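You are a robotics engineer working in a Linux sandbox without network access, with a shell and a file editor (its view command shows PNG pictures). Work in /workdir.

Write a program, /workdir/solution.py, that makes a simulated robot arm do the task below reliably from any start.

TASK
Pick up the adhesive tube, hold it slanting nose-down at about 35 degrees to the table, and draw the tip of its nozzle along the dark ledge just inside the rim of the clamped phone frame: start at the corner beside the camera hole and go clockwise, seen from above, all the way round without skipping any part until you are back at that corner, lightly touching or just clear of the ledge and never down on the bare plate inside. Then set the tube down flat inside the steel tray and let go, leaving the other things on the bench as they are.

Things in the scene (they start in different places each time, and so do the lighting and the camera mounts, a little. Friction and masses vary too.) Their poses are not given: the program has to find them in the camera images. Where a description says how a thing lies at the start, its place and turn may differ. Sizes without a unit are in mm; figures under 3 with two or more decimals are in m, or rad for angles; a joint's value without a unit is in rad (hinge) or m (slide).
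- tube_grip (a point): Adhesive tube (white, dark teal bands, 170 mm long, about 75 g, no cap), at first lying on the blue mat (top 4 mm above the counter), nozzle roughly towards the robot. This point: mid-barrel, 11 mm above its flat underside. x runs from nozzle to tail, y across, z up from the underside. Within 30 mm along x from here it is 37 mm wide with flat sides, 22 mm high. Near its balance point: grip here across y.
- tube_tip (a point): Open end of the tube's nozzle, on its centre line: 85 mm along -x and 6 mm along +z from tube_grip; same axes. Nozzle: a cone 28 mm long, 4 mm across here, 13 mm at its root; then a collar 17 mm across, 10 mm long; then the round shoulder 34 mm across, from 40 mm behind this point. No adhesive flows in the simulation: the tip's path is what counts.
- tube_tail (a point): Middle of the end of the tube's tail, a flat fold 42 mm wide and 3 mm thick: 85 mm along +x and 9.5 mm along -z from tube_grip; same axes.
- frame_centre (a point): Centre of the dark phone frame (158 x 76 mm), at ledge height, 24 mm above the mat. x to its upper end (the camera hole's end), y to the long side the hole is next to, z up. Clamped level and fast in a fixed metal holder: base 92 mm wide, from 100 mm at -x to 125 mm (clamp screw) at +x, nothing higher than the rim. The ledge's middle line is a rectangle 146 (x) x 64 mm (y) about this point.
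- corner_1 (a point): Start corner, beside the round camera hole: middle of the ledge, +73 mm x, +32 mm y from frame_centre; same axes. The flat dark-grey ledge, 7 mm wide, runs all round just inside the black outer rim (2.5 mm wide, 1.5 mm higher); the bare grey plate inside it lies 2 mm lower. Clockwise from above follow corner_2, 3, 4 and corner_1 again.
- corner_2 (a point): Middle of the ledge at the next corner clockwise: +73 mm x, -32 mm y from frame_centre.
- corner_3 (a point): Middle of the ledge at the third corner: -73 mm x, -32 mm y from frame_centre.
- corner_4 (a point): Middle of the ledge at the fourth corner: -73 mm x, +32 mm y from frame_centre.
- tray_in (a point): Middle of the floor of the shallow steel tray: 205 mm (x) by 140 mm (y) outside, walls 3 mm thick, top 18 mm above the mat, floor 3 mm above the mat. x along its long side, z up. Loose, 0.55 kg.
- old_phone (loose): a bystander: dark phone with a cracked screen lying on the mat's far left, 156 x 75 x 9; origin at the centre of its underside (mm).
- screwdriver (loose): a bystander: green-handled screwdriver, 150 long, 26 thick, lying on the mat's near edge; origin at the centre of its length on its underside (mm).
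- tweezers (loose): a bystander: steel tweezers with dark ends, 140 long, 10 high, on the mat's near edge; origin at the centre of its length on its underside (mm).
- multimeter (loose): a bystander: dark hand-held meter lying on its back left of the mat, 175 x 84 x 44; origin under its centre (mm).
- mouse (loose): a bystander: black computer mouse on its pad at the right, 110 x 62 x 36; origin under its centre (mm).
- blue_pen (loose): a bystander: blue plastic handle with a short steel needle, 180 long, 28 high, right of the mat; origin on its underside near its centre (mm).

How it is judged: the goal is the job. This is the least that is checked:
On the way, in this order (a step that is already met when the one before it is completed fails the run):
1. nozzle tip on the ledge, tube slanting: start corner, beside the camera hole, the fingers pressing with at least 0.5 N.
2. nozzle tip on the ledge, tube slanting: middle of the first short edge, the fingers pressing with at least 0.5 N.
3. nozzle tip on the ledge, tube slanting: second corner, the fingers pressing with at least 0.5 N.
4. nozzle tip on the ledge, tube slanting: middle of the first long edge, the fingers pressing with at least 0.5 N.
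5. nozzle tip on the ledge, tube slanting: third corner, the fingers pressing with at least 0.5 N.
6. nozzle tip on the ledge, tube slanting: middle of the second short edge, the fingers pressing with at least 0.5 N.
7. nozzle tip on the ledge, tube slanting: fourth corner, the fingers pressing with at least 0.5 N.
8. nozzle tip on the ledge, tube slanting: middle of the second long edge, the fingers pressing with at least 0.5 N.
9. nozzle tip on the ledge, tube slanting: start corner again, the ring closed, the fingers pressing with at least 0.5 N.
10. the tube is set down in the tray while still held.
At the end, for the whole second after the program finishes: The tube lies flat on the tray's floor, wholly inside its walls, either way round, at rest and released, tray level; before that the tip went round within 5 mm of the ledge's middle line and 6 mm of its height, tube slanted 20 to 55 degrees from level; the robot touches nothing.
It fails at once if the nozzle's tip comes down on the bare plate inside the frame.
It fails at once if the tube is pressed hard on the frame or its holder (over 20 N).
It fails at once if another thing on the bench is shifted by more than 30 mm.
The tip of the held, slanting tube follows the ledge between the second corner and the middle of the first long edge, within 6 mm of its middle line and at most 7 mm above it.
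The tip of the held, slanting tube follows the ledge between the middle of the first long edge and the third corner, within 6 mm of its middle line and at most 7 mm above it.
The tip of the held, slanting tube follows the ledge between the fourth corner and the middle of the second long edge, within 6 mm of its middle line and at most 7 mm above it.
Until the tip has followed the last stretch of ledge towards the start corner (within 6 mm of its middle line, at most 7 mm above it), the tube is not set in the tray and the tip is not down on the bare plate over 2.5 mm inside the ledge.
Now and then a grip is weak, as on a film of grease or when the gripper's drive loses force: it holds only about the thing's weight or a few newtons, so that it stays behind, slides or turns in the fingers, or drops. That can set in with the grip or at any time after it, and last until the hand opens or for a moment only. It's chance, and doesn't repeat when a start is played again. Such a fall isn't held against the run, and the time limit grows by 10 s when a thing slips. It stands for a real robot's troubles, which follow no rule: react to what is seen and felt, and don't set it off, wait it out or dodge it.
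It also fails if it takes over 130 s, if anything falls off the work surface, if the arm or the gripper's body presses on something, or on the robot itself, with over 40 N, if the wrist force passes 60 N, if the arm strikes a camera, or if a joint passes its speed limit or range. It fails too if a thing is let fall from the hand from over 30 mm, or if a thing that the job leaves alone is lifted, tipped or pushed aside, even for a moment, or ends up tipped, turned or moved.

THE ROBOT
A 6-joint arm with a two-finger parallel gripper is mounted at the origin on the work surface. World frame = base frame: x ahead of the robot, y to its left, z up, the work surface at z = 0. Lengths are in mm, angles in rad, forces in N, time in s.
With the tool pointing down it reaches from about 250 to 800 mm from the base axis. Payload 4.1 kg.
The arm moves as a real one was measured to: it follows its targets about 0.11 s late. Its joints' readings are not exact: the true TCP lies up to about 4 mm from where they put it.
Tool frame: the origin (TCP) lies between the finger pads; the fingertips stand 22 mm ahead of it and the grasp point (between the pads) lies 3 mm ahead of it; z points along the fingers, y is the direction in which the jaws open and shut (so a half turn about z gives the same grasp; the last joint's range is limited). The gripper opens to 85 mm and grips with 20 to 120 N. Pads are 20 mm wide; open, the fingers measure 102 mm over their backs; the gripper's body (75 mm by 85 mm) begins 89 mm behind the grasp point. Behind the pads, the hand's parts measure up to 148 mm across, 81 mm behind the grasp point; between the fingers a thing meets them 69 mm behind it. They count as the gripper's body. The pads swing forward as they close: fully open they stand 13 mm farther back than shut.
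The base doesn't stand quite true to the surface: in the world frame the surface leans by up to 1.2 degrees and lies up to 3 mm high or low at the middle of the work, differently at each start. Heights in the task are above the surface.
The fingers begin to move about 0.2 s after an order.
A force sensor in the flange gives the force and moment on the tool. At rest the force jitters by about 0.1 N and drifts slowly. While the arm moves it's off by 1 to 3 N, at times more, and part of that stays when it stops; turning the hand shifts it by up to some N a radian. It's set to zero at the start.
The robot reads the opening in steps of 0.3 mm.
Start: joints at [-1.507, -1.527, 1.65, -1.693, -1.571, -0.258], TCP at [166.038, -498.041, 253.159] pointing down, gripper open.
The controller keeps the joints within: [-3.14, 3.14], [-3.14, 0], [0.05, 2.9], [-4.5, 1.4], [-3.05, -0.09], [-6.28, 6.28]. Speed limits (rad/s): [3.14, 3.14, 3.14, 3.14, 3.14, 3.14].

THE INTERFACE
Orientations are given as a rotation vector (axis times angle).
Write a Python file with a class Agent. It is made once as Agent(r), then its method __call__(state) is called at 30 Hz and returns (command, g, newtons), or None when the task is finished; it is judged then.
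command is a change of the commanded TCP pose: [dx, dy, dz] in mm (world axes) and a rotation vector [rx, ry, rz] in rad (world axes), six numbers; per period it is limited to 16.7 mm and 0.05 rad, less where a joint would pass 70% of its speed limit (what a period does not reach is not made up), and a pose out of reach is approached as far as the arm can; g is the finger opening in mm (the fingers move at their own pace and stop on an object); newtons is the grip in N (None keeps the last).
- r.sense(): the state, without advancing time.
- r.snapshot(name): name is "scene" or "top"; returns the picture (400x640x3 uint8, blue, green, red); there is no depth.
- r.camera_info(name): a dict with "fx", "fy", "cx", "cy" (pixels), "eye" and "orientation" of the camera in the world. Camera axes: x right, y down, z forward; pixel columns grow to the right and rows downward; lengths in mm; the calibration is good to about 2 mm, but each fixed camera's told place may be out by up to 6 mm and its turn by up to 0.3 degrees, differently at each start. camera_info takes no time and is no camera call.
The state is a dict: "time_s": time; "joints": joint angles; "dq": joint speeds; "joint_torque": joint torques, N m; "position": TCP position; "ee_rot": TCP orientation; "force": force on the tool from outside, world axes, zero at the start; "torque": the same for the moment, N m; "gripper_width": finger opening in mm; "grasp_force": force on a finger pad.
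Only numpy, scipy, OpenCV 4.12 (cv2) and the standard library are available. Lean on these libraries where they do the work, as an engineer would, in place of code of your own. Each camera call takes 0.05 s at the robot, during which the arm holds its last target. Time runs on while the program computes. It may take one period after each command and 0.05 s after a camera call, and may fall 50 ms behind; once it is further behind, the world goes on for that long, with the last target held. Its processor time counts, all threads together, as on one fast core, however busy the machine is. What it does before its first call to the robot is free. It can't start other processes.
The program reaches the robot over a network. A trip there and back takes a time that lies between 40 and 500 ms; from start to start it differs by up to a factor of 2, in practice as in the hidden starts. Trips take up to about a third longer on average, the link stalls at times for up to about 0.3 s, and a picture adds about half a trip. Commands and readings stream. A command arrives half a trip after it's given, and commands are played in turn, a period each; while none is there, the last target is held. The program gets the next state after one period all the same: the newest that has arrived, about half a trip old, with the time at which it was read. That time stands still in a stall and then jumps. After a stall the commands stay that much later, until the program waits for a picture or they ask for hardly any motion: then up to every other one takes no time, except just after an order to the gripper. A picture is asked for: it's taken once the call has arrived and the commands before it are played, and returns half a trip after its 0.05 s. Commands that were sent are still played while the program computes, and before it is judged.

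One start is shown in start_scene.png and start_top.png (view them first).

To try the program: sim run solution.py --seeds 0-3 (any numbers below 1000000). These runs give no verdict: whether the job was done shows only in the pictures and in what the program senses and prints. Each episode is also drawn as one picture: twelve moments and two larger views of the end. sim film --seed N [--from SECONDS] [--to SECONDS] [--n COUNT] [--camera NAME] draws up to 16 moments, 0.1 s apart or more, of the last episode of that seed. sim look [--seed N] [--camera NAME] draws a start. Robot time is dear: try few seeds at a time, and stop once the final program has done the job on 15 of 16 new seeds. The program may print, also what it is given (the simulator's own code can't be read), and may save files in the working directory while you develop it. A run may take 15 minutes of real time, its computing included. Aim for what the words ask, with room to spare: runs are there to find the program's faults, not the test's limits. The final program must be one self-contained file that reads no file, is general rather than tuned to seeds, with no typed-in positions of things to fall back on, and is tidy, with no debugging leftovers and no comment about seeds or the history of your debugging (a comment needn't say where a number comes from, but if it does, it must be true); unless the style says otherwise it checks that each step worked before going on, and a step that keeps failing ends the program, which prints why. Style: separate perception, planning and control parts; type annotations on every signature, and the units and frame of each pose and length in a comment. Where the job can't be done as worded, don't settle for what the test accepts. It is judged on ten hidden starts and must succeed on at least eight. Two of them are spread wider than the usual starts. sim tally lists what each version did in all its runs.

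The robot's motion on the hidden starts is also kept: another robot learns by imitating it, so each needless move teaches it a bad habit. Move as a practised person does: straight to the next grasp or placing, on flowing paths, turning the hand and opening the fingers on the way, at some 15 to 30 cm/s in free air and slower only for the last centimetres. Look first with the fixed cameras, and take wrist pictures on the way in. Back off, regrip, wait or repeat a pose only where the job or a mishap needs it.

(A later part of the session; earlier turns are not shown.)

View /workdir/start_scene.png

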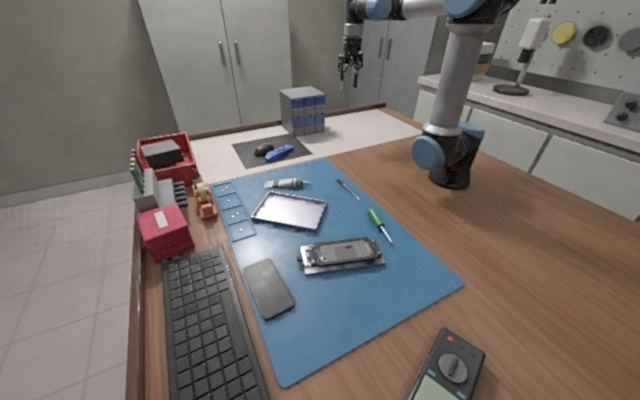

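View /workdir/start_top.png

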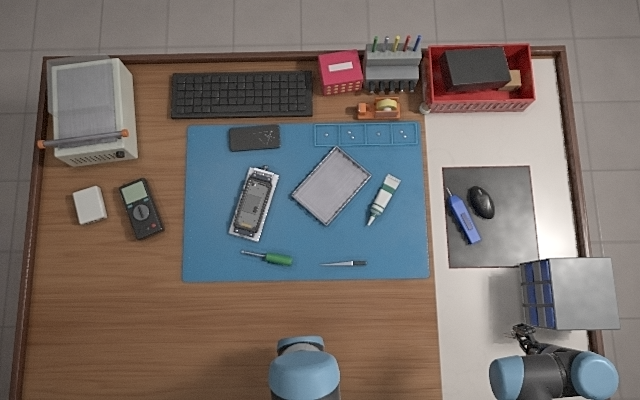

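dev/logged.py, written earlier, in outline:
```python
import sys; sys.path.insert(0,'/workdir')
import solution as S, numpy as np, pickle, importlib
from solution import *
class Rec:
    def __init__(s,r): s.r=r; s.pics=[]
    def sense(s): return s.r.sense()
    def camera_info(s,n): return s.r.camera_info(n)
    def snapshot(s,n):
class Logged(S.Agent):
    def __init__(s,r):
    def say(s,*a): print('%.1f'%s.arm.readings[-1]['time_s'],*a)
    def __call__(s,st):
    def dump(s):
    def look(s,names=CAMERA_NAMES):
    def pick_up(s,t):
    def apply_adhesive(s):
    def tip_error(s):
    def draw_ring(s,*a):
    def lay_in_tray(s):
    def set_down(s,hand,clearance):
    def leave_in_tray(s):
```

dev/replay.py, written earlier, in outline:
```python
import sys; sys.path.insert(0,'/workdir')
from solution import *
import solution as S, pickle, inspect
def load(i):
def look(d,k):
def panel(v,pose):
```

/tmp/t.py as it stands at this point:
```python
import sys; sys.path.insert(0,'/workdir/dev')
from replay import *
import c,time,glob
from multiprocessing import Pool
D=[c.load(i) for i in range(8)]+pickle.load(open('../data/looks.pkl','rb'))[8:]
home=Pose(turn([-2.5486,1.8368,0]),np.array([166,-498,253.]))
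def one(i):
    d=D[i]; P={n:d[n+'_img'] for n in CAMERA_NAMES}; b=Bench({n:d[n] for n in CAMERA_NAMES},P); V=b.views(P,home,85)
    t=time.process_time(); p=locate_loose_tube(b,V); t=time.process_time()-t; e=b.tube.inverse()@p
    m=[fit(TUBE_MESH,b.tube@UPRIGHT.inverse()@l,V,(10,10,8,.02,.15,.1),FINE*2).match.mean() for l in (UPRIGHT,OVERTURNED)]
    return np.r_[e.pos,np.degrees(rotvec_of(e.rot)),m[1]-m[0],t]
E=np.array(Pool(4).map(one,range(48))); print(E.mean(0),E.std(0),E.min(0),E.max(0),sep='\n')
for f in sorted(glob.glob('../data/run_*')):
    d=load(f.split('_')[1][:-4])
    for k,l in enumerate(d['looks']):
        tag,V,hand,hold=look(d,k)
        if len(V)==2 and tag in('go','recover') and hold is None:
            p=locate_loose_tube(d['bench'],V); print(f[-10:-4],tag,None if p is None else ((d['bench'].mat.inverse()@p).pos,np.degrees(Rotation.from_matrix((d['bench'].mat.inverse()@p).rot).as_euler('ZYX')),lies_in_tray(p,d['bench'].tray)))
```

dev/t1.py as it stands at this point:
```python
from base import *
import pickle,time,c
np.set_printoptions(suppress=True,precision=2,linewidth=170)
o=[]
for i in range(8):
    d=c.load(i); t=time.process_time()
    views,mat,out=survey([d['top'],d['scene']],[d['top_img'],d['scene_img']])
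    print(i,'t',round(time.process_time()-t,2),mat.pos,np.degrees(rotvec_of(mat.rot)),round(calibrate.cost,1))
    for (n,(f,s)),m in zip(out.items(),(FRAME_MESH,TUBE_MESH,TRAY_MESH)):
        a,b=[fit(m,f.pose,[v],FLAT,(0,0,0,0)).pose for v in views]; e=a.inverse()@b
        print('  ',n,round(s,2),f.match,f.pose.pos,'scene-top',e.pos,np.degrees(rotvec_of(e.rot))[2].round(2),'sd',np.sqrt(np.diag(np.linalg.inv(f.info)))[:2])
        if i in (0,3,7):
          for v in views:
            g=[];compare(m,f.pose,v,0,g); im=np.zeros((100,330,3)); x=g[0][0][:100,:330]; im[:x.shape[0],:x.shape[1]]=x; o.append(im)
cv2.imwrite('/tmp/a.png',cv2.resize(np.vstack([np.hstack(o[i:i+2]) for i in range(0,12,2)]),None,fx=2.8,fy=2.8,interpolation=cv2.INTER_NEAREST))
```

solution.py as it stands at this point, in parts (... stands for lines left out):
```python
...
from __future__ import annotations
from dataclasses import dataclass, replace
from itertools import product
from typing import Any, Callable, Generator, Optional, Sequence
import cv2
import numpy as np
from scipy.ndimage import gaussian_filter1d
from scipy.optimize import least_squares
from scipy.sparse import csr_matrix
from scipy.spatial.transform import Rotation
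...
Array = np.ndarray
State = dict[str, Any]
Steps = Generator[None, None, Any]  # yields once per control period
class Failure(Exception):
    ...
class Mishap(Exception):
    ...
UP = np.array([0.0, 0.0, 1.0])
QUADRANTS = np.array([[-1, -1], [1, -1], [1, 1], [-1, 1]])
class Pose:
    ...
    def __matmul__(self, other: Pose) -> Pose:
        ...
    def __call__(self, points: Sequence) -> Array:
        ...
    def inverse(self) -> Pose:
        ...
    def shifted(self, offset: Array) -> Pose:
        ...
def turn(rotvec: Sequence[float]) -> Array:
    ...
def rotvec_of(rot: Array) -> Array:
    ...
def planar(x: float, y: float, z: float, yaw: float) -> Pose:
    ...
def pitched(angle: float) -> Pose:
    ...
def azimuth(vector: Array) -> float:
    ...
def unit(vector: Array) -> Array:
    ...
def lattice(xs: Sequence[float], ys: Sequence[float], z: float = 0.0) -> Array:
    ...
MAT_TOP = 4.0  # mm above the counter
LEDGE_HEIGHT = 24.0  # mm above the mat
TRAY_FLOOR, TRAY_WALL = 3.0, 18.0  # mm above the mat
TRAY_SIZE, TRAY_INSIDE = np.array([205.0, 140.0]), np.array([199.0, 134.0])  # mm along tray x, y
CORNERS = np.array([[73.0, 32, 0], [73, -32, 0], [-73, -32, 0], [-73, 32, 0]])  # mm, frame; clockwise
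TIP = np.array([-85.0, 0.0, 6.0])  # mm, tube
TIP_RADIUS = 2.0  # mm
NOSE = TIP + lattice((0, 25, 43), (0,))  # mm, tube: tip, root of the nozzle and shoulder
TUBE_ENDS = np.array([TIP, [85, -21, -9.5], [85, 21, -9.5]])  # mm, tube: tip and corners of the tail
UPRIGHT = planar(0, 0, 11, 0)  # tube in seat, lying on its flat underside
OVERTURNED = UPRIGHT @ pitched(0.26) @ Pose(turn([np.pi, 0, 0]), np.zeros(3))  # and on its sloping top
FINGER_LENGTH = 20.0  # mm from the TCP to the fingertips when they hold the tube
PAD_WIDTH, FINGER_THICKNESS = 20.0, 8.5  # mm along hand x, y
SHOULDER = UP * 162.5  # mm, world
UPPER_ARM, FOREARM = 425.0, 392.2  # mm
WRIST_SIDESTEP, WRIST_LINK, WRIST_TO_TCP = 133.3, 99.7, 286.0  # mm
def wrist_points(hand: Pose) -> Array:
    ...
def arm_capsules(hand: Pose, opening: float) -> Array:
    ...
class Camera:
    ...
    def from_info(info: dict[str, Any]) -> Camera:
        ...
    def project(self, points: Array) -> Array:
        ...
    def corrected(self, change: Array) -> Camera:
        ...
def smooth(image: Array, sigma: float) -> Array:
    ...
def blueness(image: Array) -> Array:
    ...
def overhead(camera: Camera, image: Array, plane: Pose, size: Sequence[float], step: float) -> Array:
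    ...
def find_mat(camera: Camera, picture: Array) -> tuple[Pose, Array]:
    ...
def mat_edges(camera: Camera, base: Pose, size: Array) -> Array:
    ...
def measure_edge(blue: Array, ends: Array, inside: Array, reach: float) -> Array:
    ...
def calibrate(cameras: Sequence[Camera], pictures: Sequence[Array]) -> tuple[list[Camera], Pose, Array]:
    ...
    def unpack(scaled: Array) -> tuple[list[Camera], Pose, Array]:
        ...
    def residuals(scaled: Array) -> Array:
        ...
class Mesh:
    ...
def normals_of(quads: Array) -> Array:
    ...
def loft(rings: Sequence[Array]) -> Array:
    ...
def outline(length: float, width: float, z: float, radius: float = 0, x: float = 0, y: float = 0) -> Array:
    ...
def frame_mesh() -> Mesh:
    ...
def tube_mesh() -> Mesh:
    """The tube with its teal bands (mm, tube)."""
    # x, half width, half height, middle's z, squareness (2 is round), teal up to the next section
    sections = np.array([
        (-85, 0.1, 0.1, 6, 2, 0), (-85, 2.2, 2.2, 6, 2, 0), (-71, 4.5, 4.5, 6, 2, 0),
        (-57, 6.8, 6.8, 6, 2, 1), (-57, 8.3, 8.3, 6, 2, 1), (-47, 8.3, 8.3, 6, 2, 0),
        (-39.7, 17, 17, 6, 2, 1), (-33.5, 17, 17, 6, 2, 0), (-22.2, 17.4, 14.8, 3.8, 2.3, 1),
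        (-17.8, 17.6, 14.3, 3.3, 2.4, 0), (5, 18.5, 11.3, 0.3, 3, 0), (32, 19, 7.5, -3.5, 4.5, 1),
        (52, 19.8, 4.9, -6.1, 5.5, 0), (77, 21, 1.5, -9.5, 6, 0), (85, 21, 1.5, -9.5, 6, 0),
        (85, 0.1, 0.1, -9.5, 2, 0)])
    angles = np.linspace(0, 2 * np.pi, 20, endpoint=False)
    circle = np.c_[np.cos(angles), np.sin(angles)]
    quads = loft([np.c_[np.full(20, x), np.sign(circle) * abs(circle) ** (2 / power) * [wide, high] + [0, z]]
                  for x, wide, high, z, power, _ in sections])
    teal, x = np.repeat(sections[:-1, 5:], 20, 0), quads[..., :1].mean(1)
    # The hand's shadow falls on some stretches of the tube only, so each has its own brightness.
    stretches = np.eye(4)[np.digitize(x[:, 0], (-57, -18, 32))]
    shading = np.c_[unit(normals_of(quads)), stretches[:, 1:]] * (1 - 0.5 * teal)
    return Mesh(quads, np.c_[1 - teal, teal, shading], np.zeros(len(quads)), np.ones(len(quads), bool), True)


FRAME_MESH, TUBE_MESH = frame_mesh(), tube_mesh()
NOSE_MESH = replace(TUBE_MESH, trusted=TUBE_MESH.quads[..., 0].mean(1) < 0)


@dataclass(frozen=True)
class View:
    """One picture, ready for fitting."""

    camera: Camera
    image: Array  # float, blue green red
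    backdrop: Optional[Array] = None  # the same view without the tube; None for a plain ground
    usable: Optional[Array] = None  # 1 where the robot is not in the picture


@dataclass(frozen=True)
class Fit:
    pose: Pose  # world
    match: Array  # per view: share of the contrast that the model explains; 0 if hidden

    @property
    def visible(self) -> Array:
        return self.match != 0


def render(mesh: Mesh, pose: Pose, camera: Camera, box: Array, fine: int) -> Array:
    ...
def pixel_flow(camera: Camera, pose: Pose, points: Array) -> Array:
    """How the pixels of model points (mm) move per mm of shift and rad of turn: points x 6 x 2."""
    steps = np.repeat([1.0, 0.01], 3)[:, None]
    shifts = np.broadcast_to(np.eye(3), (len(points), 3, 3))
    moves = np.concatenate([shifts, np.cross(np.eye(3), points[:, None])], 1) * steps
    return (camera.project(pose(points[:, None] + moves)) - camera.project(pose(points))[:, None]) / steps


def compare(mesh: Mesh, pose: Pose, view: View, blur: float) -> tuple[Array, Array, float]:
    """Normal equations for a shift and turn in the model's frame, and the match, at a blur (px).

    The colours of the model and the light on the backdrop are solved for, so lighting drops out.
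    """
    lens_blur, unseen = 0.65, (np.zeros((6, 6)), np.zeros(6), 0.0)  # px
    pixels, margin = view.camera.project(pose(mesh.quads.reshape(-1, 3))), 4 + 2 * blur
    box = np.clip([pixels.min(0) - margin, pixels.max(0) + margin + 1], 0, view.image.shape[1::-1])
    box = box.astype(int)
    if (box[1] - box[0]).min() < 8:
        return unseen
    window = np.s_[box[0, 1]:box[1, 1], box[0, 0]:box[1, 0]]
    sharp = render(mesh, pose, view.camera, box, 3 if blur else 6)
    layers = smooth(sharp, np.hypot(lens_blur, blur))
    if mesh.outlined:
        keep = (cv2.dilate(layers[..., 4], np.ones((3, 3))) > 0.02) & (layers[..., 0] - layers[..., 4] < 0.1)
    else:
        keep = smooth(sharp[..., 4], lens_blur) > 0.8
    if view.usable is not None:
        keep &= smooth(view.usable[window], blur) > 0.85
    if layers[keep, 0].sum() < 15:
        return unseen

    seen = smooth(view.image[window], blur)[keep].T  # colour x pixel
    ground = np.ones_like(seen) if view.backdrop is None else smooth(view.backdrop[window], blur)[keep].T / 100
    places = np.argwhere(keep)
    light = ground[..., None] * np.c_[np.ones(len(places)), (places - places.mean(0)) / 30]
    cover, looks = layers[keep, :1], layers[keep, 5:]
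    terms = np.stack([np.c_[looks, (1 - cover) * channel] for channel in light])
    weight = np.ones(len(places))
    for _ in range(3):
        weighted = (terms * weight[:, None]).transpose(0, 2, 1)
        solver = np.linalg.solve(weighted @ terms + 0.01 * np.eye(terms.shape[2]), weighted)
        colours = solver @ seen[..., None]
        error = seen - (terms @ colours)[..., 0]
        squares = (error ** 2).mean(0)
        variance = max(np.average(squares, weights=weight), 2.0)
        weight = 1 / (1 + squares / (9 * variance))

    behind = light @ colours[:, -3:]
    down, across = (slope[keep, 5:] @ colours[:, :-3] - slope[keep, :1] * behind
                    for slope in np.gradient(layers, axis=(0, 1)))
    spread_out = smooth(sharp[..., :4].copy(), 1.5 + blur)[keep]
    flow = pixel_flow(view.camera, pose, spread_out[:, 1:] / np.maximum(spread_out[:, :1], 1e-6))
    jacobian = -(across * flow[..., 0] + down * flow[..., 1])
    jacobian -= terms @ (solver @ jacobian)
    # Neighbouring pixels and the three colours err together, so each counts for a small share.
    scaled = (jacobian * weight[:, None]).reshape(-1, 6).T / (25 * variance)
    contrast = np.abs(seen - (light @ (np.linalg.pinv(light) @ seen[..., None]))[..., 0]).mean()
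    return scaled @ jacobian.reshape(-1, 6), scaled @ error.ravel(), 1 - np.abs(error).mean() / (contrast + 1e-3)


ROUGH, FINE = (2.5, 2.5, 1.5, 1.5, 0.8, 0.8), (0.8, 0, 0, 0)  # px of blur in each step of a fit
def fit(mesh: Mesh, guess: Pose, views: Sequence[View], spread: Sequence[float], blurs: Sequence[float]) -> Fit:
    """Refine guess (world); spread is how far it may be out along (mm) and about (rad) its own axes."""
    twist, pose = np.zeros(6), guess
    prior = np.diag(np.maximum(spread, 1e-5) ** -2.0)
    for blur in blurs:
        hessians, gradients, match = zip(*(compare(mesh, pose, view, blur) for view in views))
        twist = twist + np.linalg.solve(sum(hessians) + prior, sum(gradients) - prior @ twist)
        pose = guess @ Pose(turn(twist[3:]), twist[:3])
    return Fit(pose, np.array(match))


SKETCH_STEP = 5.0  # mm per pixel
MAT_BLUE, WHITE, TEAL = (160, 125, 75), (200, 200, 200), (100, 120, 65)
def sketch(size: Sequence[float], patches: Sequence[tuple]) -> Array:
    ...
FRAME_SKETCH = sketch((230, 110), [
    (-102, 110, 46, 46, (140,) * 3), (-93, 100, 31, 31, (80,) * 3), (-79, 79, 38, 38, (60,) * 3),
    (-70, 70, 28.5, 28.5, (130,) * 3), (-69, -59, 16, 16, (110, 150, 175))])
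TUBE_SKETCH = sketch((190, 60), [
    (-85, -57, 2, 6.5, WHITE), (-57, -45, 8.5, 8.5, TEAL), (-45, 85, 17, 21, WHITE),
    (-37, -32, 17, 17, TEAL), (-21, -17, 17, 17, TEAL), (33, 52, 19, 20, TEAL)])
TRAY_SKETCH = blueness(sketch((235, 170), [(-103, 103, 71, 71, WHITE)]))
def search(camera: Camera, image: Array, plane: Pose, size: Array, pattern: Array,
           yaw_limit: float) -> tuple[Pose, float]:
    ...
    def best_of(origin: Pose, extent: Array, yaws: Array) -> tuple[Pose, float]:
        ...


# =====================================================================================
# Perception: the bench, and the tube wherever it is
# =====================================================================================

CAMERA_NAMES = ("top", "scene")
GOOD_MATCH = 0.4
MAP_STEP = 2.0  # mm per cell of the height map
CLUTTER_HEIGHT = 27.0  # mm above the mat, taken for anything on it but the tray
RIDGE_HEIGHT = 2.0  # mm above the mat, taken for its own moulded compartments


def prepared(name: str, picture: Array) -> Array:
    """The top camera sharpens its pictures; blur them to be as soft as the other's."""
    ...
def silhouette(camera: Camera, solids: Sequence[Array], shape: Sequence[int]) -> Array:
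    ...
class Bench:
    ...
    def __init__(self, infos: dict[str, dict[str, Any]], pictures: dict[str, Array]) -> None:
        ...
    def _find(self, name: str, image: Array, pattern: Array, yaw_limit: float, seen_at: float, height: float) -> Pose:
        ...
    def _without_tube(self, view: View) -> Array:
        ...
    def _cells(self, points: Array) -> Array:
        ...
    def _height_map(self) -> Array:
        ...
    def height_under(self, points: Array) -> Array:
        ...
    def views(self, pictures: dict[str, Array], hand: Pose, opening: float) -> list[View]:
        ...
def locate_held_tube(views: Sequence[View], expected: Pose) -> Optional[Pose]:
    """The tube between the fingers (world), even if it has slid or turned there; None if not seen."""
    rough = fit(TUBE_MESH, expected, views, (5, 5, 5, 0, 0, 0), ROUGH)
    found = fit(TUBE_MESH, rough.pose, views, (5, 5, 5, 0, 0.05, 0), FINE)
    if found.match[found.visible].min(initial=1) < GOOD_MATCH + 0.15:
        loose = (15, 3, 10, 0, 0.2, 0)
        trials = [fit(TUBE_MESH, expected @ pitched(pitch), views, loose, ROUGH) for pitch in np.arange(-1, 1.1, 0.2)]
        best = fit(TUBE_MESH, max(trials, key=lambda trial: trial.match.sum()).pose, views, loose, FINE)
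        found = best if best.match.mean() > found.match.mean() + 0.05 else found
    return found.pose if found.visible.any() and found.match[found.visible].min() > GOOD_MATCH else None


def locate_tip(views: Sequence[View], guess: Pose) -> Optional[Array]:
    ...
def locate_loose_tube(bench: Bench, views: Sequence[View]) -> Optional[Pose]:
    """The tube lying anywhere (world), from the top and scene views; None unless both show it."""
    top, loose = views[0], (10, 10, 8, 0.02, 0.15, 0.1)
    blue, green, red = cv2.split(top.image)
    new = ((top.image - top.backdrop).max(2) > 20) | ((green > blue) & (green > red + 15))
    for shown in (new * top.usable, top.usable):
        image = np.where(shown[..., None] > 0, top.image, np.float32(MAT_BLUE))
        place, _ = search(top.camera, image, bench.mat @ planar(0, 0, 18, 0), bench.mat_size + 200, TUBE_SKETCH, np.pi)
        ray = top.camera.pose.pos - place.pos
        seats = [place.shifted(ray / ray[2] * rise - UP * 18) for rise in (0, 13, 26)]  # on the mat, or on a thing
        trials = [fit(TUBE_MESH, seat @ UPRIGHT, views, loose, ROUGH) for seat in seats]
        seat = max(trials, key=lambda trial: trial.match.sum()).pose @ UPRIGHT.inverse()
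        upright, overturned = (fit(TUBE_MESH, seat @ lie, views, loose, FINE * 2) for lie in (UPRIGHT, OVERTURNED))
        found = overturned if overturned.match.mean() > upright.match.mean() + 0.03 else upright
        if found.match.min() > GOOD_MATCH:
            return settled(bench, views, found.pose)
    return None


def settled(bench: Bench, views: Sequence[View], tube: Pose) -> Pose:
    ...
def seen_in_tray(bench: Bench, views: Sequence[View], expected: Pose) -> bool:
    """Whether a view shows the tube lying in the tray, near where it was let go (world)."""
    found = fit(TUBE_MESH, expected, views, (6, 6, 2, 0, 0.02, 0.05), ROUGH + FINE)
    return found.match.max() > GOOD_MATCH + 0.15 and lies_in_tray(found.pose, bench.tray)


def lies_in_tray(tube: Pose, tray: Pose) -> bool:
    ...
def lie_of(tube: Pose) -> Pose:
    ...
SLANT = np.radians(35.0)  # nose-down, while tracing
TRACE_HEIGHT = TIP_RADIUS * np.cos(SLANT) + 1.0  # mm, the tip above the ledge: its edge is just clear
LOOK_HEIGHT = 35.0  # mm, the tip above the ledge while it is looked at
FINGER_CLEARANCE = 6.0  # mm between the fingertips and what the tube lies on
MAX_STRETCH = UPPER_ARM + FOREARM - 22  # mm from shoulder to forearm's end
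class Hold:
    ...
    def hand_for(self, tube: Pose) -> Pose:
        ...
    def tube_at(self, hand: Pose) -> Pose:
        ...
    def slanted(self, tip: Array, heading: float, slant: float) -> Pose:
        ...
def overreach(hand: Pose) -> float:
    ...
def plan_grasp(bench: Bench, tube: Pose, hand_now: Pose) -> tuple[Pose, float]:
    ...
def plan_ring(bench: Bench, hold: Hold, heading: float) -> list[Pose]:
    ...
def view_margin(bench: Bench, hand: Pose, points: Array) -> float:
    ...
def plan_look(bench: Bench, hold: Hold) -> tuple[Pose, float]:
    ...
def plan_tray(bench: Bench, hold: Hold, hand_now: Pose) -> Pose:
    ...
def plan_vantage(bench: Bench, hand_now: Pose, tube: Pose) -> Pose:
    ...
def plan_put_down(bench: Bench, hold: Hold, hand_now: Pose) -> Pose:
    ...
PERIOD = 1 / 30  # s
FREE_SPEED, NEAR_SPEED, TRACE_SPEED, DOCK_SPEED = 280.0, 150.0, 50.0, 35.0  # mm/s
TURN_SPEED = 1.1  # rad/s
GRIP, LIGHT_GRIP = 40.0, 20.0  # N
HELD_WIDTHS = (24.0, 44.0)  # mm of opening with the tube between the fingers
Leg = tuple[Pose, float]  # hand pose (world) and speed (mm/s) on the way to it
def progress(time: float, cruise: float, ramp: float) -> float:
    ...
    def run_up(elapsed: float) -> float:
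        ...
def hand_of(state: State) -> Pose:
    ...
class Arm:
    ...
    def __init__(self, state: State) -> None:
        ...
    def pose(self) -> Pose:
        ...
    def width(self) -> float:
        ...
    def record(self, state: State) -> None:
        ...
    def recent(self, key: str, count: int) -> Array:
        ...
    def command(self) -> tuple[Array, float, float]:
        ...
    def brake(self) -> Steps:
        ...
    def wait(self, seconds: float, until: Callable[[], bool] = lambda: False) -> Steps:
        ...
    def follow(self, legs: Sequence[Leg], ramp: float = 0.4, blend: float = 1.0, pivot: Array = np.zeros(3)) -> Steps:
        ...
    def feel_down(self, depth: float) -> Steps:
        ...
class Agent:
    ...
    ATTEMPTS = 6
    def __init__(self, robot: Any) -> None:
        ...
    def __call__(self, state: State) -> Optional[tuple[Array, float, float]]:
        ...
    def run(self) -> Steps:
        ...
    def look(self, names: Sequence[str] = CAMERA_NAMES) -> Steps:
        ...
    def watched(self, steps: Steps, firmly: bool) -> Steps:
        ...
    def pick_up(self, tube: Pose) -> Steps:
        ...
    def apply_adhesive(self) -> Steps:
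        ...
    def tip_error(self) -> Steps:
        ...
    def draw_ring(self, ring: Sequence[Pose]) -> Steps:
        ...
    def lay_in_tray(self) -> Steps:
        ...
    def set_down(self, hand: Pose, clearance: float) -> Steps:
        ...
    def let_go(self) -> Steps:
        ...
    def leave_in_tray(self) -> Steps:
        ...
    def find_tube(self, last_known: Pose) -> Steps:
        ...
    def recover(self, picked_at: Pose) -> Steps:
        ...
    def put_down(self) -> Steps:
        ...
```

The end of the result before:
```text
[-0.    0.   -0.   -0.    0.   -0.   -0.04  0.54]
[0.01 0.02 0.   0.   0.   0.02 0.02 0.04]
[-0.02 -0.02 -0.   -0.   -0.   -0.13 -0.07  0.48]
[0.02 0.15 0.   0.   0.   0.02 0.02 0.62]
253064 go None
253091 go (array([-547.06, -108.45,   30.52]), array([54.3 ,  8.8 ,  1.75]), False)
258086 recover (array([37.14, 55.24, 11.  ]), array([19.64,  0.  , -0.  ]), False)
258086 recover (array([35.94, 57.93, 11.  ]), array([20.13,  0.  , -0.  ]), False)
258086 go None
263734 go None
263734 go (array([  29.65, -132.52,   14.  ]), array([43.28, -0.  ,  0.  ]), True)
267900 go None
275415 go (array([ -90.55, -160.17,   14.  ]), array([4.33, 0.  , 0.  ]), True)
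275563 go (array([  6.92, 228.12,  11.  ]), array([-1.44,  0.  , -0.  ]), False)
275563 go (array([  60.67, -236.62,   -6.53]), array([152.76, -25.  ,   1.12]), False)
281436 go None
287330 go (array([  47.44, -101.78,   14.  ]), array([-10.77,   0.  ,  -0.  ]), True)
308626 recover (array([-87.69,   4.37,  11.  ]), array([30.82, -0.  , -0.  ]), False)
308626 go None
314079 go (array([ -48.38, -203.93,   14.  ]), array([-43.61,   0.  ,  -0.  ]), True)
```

```bash
cd /workdir; python3 - <<'E'
s=open('solution.py').read()
def rep(a,b):
    global s
    assert s.count(a)==1,a
    s=s.replace(a,b)
rep('''
    @property
    def visible(self) -> Array:
        return self.match != 0
''','''    shown: Array  # per view: share of the thing that the robot does not hide
''')
rep("-> tuple[Array, Array, float]:\n    \"\"\"Normal equations for a shift and turn in the model's frame, and the match, at a blur (px).","-> tuple[Array, Array, float, float]:\n    \"\"\"Normal equations for a shift and turn in the model's frame, and match and shown, at a blur (px).")
rep("(np.zeros((6, 6)), np.zeros(6), 0.0)  # px","(np.zeros((6, 6)), np.zeros(6), 0.0, 0.0)  # px")
rep("    return scaled @ jacobian.reshape(-1, 6), scaled @ error.ravel(), 1 - np.abs(error).mean() / (contrast + 1e-3)\n","""    return (scaled @ jacobian.reshape(-1, 6), scaled @ error.ravel(),
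            1 - np.abs(error).mean() / (contrast + 1e-3), cover.sum() / layers[..., 0].sum())
""")
rep("gradients, match = zip","gradients, match, shown = zip"); rep("Fit(pose, np.array(match))","Fit(pose, np.array(match), np.array(shown))")
rep("found.match[found.visible].min(initial=1) < GOOD_MATCH + 0.15","found.match[found.shown > 0].min(initial=1) < SURE_MATCH")
rep("found.pose if found.visible.any() and found.match[found.visible].min() > GOOD_MATCH else None","found.pose if found.shown.any() and found.match[found.shown > 0].min() > GOOD_MATCH else None")
rep("GOOD_MATCH = 0.4\n","GOOD_MATCH, SURE_MATCH = 0.4, 0.55\n")
rep("found.match.max() > GOOD_MATCH + 0.15 and lies","(found.match * (found.shown > 0.3)).max() > SURE_MATCH and lies")
rep('''        if found.match.min() > GOOD_MATCH:
            return settled''','''        lowest = bench.mat.inverse()(found.pose(TUBE_MESH.quads))[..., 2].min()
        matches = found.match.min() > GOOD_MATCH and found.match.mean() > SURE_MATCH
        if matches and found.shown.min() > 0.6 and -8 < lowest < CLUTTER_HEIGHT + 8:
            return settled''')
open('solution.py','w').write(s)
E
cd dev; sed -i 's/^E=np.array.*//' /tmp/t.py; cat >> /tmp/t.py <<'E'
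print('tube removed from the pictures:')
def none(i):
    d=D[i]; P={n:d[n+'_img'] for n in CAMERA_NAMES}; b=Bench({n:d[n] for n in CAMERA_NAMES},P)
    P={n:np.clip(b.backdrops[n]*.9+np.random.randn(400,640,3)*2,0,255) for n in CAMERA_NAMES}
    return locate_loose_tube(b,b.views(P,home,85)) is not None
print(sum(Pool(4).map(none,range(48))))
E
OPENBLAS_NUM_THREADS=1 python3 /tmp/t.py; cd ..; sim run dev/logged.py --seeds 8,11,14,15
```

```text
253064 go None
253091 go (array([-547.06, -108.45,   30.52]), array([54.3 ,  8.8 ,  1.75]), False)
258086 recover (array([37.14, 55.24, 11.  ]), array([19.64,  0.  , -0.  ]), False)
258086 recover (array([35.94, 57.93, 11.  ]), array([20.13,  0.  , -0.  ]), False)
258086 go None
263734 go None
263734 go (array([  29.65, -132.52,   14.  ]), array([43.28, -0.  ,  0.  ]), True)
267900 go None
275415 go None
275563 go None
275563 go None
281436 go None
287330 go (array([  47.44, -101.78,   14.  ]), array([-10.77,   0.  ,  -0.  ]), True)
308626 recover (array([-87.69,   4.37,  11.  ]), array([30.82, -0.  , -0.  ]), False)
308626 go None
314079 go (array([ -48.38, -203.93,   14.  ]), array([-43.61,   0.  ,  -0.  ]), True)
tube removed from the pictures:
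0
seed 8: ran (28.0 s, 0.53 s of it while the program computed)
  peaks (forces smoothed over 0.04 s; joint_speed as a share of its limit): {'wrist_N': 17.4, 'joint_speed': 0.27}
  printed:
    0.0 id 299420 tube [ 563.89 -202.8    15.77] [ -0.34   0.41 -17.42] frame [590.24 -54.03  27.84] tilt [-0.28  0.46]
    5.3 held 33.804 [ 6.56 -0.26  2.29]
    8.2 tip error [ 1.49 -0.58 -2.52] nose match [0.8  0.66] heading -8
    18.3 ring peak [1.39 1.71 1.64]
    19.2 end drift [ 0.68 -0.1   0.57]
    23.5 set err 1.36
    26.4 in tray [-1.02  0.47  9.34] [-0.04  0.23 -0.  ] [0.73 0.65]
    Done: the ring is drawn and the tube lies in the tray.
seed 11: ran (30.35 s, 0.9 s of it while the program computed)
  peaks (forces smoothed over 0.04 s; joint_speed as a share of its limit): {'wrist_N': 15.26, 'joint_speed': 0.36}
  printed:
    0.0 id 253064 tube [ 570.12 -276.74   16.04] [-0.34 -0.08 10.17] frame [ 494.92 -101.36   27.89] tilt [-0.33 -0.11]
    5.4 held 33.491 [4.42 1.16 3.72]
    8.5 tip error [-0.06  0.51  1.24] nose match [0.8  0.57] heading -22
    19.1 ring peak [1.52 1.74 1.54]
    20.1 end drift [ 0.92 -0.37  1.55]
    25.5 set err -0.16
    28.7 in tray [ 0.99  2.78 11.05] [-8.95 -1.92  0.01] [0.   0.75]
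    Done: the ring is drawn and the tube lies in the tray.
seed 14: ran (29.55 s, 0.97 s of it while the program computed)
  peaks (forces smoothed over 0.04 s; joint_speed as a share of its limit): {'wrist_N': 14.85, 'joint_speed': 0.29}
  printed:
    0.0 id 275243 tube [583.89  94.56  14.19] [-0.27 -0.34 -2.69] frame [ 532.46 -179.7    28.25] tilt [-0.28 -0.33]
    5.7 held 33.804 [1.92 0.11 4.4 ]
    8.8 tip error [3.94 6.34 2.31] nose match [0.5  0.69] heading -7
    19.4 ring peak [1.81 2.67 2.12]
    20.2 end drift [ 0.09 -0.01 -0.58]
    25.3 set err -0.27
    27.9 in tray [-4.63 -1.49 10.92] [-1.95  0.26 -0.  ] [0.71 0.78]
    Done: the ring is drawn and the tube lies in the tray.
seed 15: ran (38.79 s, 1.14 s of it while the program computed)
  peaks (forces smoothed over 0.04 s; joint_speed as a share of its limit): {'wrist_N': 18.09, 'joint_speed': 0.35}
  printed:
    0.0 id 259641 tube [ 591.69 -295.01    8.88] [ 1.06 -0.33 32.98] frame [519.72  50.77  28.46] tilt [ 1.09 -0.02]
    5.4 held 33.804 [-2.24 -0.5   5.93]
    Trying again: the grip has gone weak.
    5.6 recover [33.8  33.8  36.62 36.62 36.62 36.62] [41.59 41.61  4.77  4.36  4.37  4.37]
    Not put down: the tube has left the fingers.
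    10.4 id 259641 tube [ 591.69 -292.46    8.92] [ 1.06 -0.34 33.87] frame [519.72  50.77  28.46] tilt [ 1.09 -0.02]
    13.5 held 33.804 [-1.63 -0.42  6.26]
    16.9 tip error [-1.61  2.51  1.92] nose match [0.74 0.61] heading -29
    27.2 ring peak [1.43 1.5  1.4 ]
    28.1 end drift [ 0.79 -0.44  0.26]
    33.9 set err -2.21
    37.1 in tray [-0.57 -2.06  9.65] [-3.08  1.08 -0.03] [0.58 0.73]
    Done: the ring is drawn and the tube lies in the tray.
seed 8 drawn, picture: /workdir/pics/film_26_8.png
seed 11 drawn, picture: /workdir/pics/film_26_11.png
seed 14 drawn, picture: /workdir/pics/film_26_14.png
seed 15 drawn, picture: /workdir/pics/film_26_15.png
4 run
```

```bash
cd /workdir; python3 - <<'E'
s=open('solution.py').read()
def rep(a,b):
    global s
    assert s.count(a)==1,a
    s=s.replace(a,b)
rep('''    for shown in (new * top.usable, top.usable):
        image = np.where(shown[..., None] > 0, top.image, np.float32(MAT_BLUE))
        place, _ = search(top.camera, image, bench.mat @ planar(0, 0, 18, 0), bench.mat_size + 200, TUBE_SKETCH, np.pi)
''','''    extent = bench.mat_size + 240  # mm
    region = top.usable * silhouette(top.camera, [bench.mat(outline(*extent, 0))], top.image.shape)
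    for mask in (region * new, region):
        image = np.where(mask[..., None] > 0, top.image, np.float32(MAT_BLUE))
        place, _ = search(top.camera, image, bench.mat @ planar(0, 0, 18, 0), extent, TUBE_SKETCH, np.pi)
''')
open('solution.py','w').write(s)
E
cat > dev/dropper.py <<'E'
import sys; sys.path.insert(0,'/workdir/dev')
from logged import *
class Agent(Logged):
    """Lets the tube fall once, some way into the ring, to exercise the recovery."""
    n=0
    def __call__(s,st):
        out=super().__call__(st)
        if s.tag=='ring': s.n+=1
        when=(110,215)[int(s.rec.camera_info('top')['eye'][0]*1000)%2]
        if out is not None and when<=s.n<when+7:
            s.n+=s.tag!='ring'; return out[0],39.5,out[2]
        return out
E
sim run dev/dropper.py --seeds 16-17
cd dev; cat > /tmp/u.py <<'E'
import sys; sys.path.insert(0,'/workdir/dev')
from replay import *
o=[]
for i in sys.argv[1:]:
    d=load(i); k=[l[0] for l in d['looks']].index('show'); tag,V,hand,hold=look(d,k); ex=hold.tube_at(hand); p=locate_held_tube(V,ex); t=locate_tip(V,ex.shifted(p(NOSE[-1])-ex(NOSE[-1])))
    o+=[panel(v,ex.shifted(t-ex(TIP))) for v in V[::-1]]
show(o,4,'/tmp/a.png',2)
E
python3 /tmp/u.py 275243 259641
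```

View /tmp/a.png

```text
seed 16: ran (50.13 s, 1.39 s of it while the program computed)
  peaks (forces smoothed over 0.04 s; joint_speed as a share of its limit): {'wrist_N': 13.99, 'joint_speed': 0.35}
  printed:
    0.0 id 272767 tube [543.88  61.57  13.73] [-0.31  0.5  16.53] frame [578.66 269.61  25.08] tilt [-0.38  0.45]
    6.1 held 34.117000000000004 [1.48 3.15 3.77]
    9.6 tip error [-0.92 -0.04 -0.08] nose match [0.83 0.75] heading -41
    Trying again: the grip has gone weak.
    17.8 recover [34.12 35.37 38.81 39.44 39.44 38.19] [41.81 22.78  0.    0.    0.    0.  ]
    Not put down: the tube has left the fingers.
    22.0 id 272767 tube [580.03 256.92  36.36] [ -3.65  -0.89 -34.25] frame [578.66 269.61  25.08] tilt [-0.38  0.45]
    25.6 held 33.804 [1.42 1.03 2.51]
    28.4 tip error [-0.96 -0.96 -0.15] nose match [0.82 0.74] heading -41
    38.8 ring peak [1.33 1.82 1.37]
    39.8 end drift [-0.32  0.28 -0.16]
    45.3 set err 1.56
    48.4 in tray [ 2.87  2.46 11.17] [-11.04  -0.37   0.01] [0.65 0.58]
    Done: the ring is drawn and the tube lies in the tray.
seed 17: stopped at 130.01 s: out of time (130.01 s, 6.16 s of it while the program computed)
  peaks (forces smoothed over 0.04 s; joint_speed as a share of its limit): {'wrist_N': 16.8, 'joint_speed': 0.47}
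  printed:
    0.0 id 289060 tube [ 520.93 -139.86   12.53] [ 0.93 -0.21  7.19] frame [533.87  22.62  28.23] tilt [ 0.94 -0.15]
    5.2 held 34.117000000000004 [-1.   -1.15  8.51]
    7.9 tip error [-0.39  5.96  0.14] nose match [0.83 0.76] heading -28
    Trying again: the grip has gone weak.
    12.3 recover [34.12 34.12 37.56 39.44 39.44 39.44] [41.25 41.25  0.5   0.    0.    0.  ]
    Not put down: the tube has left the fingers.
    20.3 id 289060 tube [ 596.89 -129.51   19.42] [176.97  10.86 -17.08] frame [533.87  22.62  28.23] tilt [ 0.94 -0.15]
    24.9 held 33.804 [ 0.06 -1.81  6.12]
    27.7 tip error [-1.08  4.74 -1.08] nose match [0.86 0.81] heading -28
    38.2 ring peak [2.15 1.52 1.82]
    39.0 end drift [ 0.5  -0.26  0.8 ]
    Trying again: the tube does not come to rest.
    54.6 recover [33.8 33.8 33.8 33.8 33.8 33.8] [43.34 43.34 43.34 43.34 43.34 43.34]
    61.5 set err 5.23
    64.7 id 289060 tube [630.54 -97.75  19.8 ] [177.87   0.27 -17.48] frame [533.87  22.62  28.23] tilt [ 0.94 -0.15]
    67.3 held 34.117000000000004 [-2.78 -0.65  9.06]
    Trying again: the tube does not come to rest.
    83.7 recover [34.12 34.12 34.12 34.12 34.12 34.12] [43.38 43.38 43.38 43.38 43.38 43.38]
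    90.5 set err 5.04
    93.5 id 289060 tube [630.62 -97.6   19.88] [177.9    0.53 -17.34] frame [533.87  22.62  28.23] tilt [ 0.94 -0.15]
    96.4 held 34.117000000000004 [-0.27 -1.41  5.68]
    Trying again: the tube does not come to rest.
    112.8 recover [34.12 34.12 34.12 34.12 34.12 34.12] [43.43 43.43 43.43 43.43 43.43 43.43]
    119.9 set err 4.74
    122.9 id 289060 tube [630.7  -97.5   19.85] [177.89   0.64 -17.25] frame [533.87  22.62  28.23] tilt [ 0.94 -0.15]
    125.8 held 34.117000000000004 [-0.43 -1.52  6.02]
seed 16 drawn, picture: /workdir/pics/film_28_16.png
seed 17 drawn, picture: /workdir/pics/film_28_17.png
2 run
```

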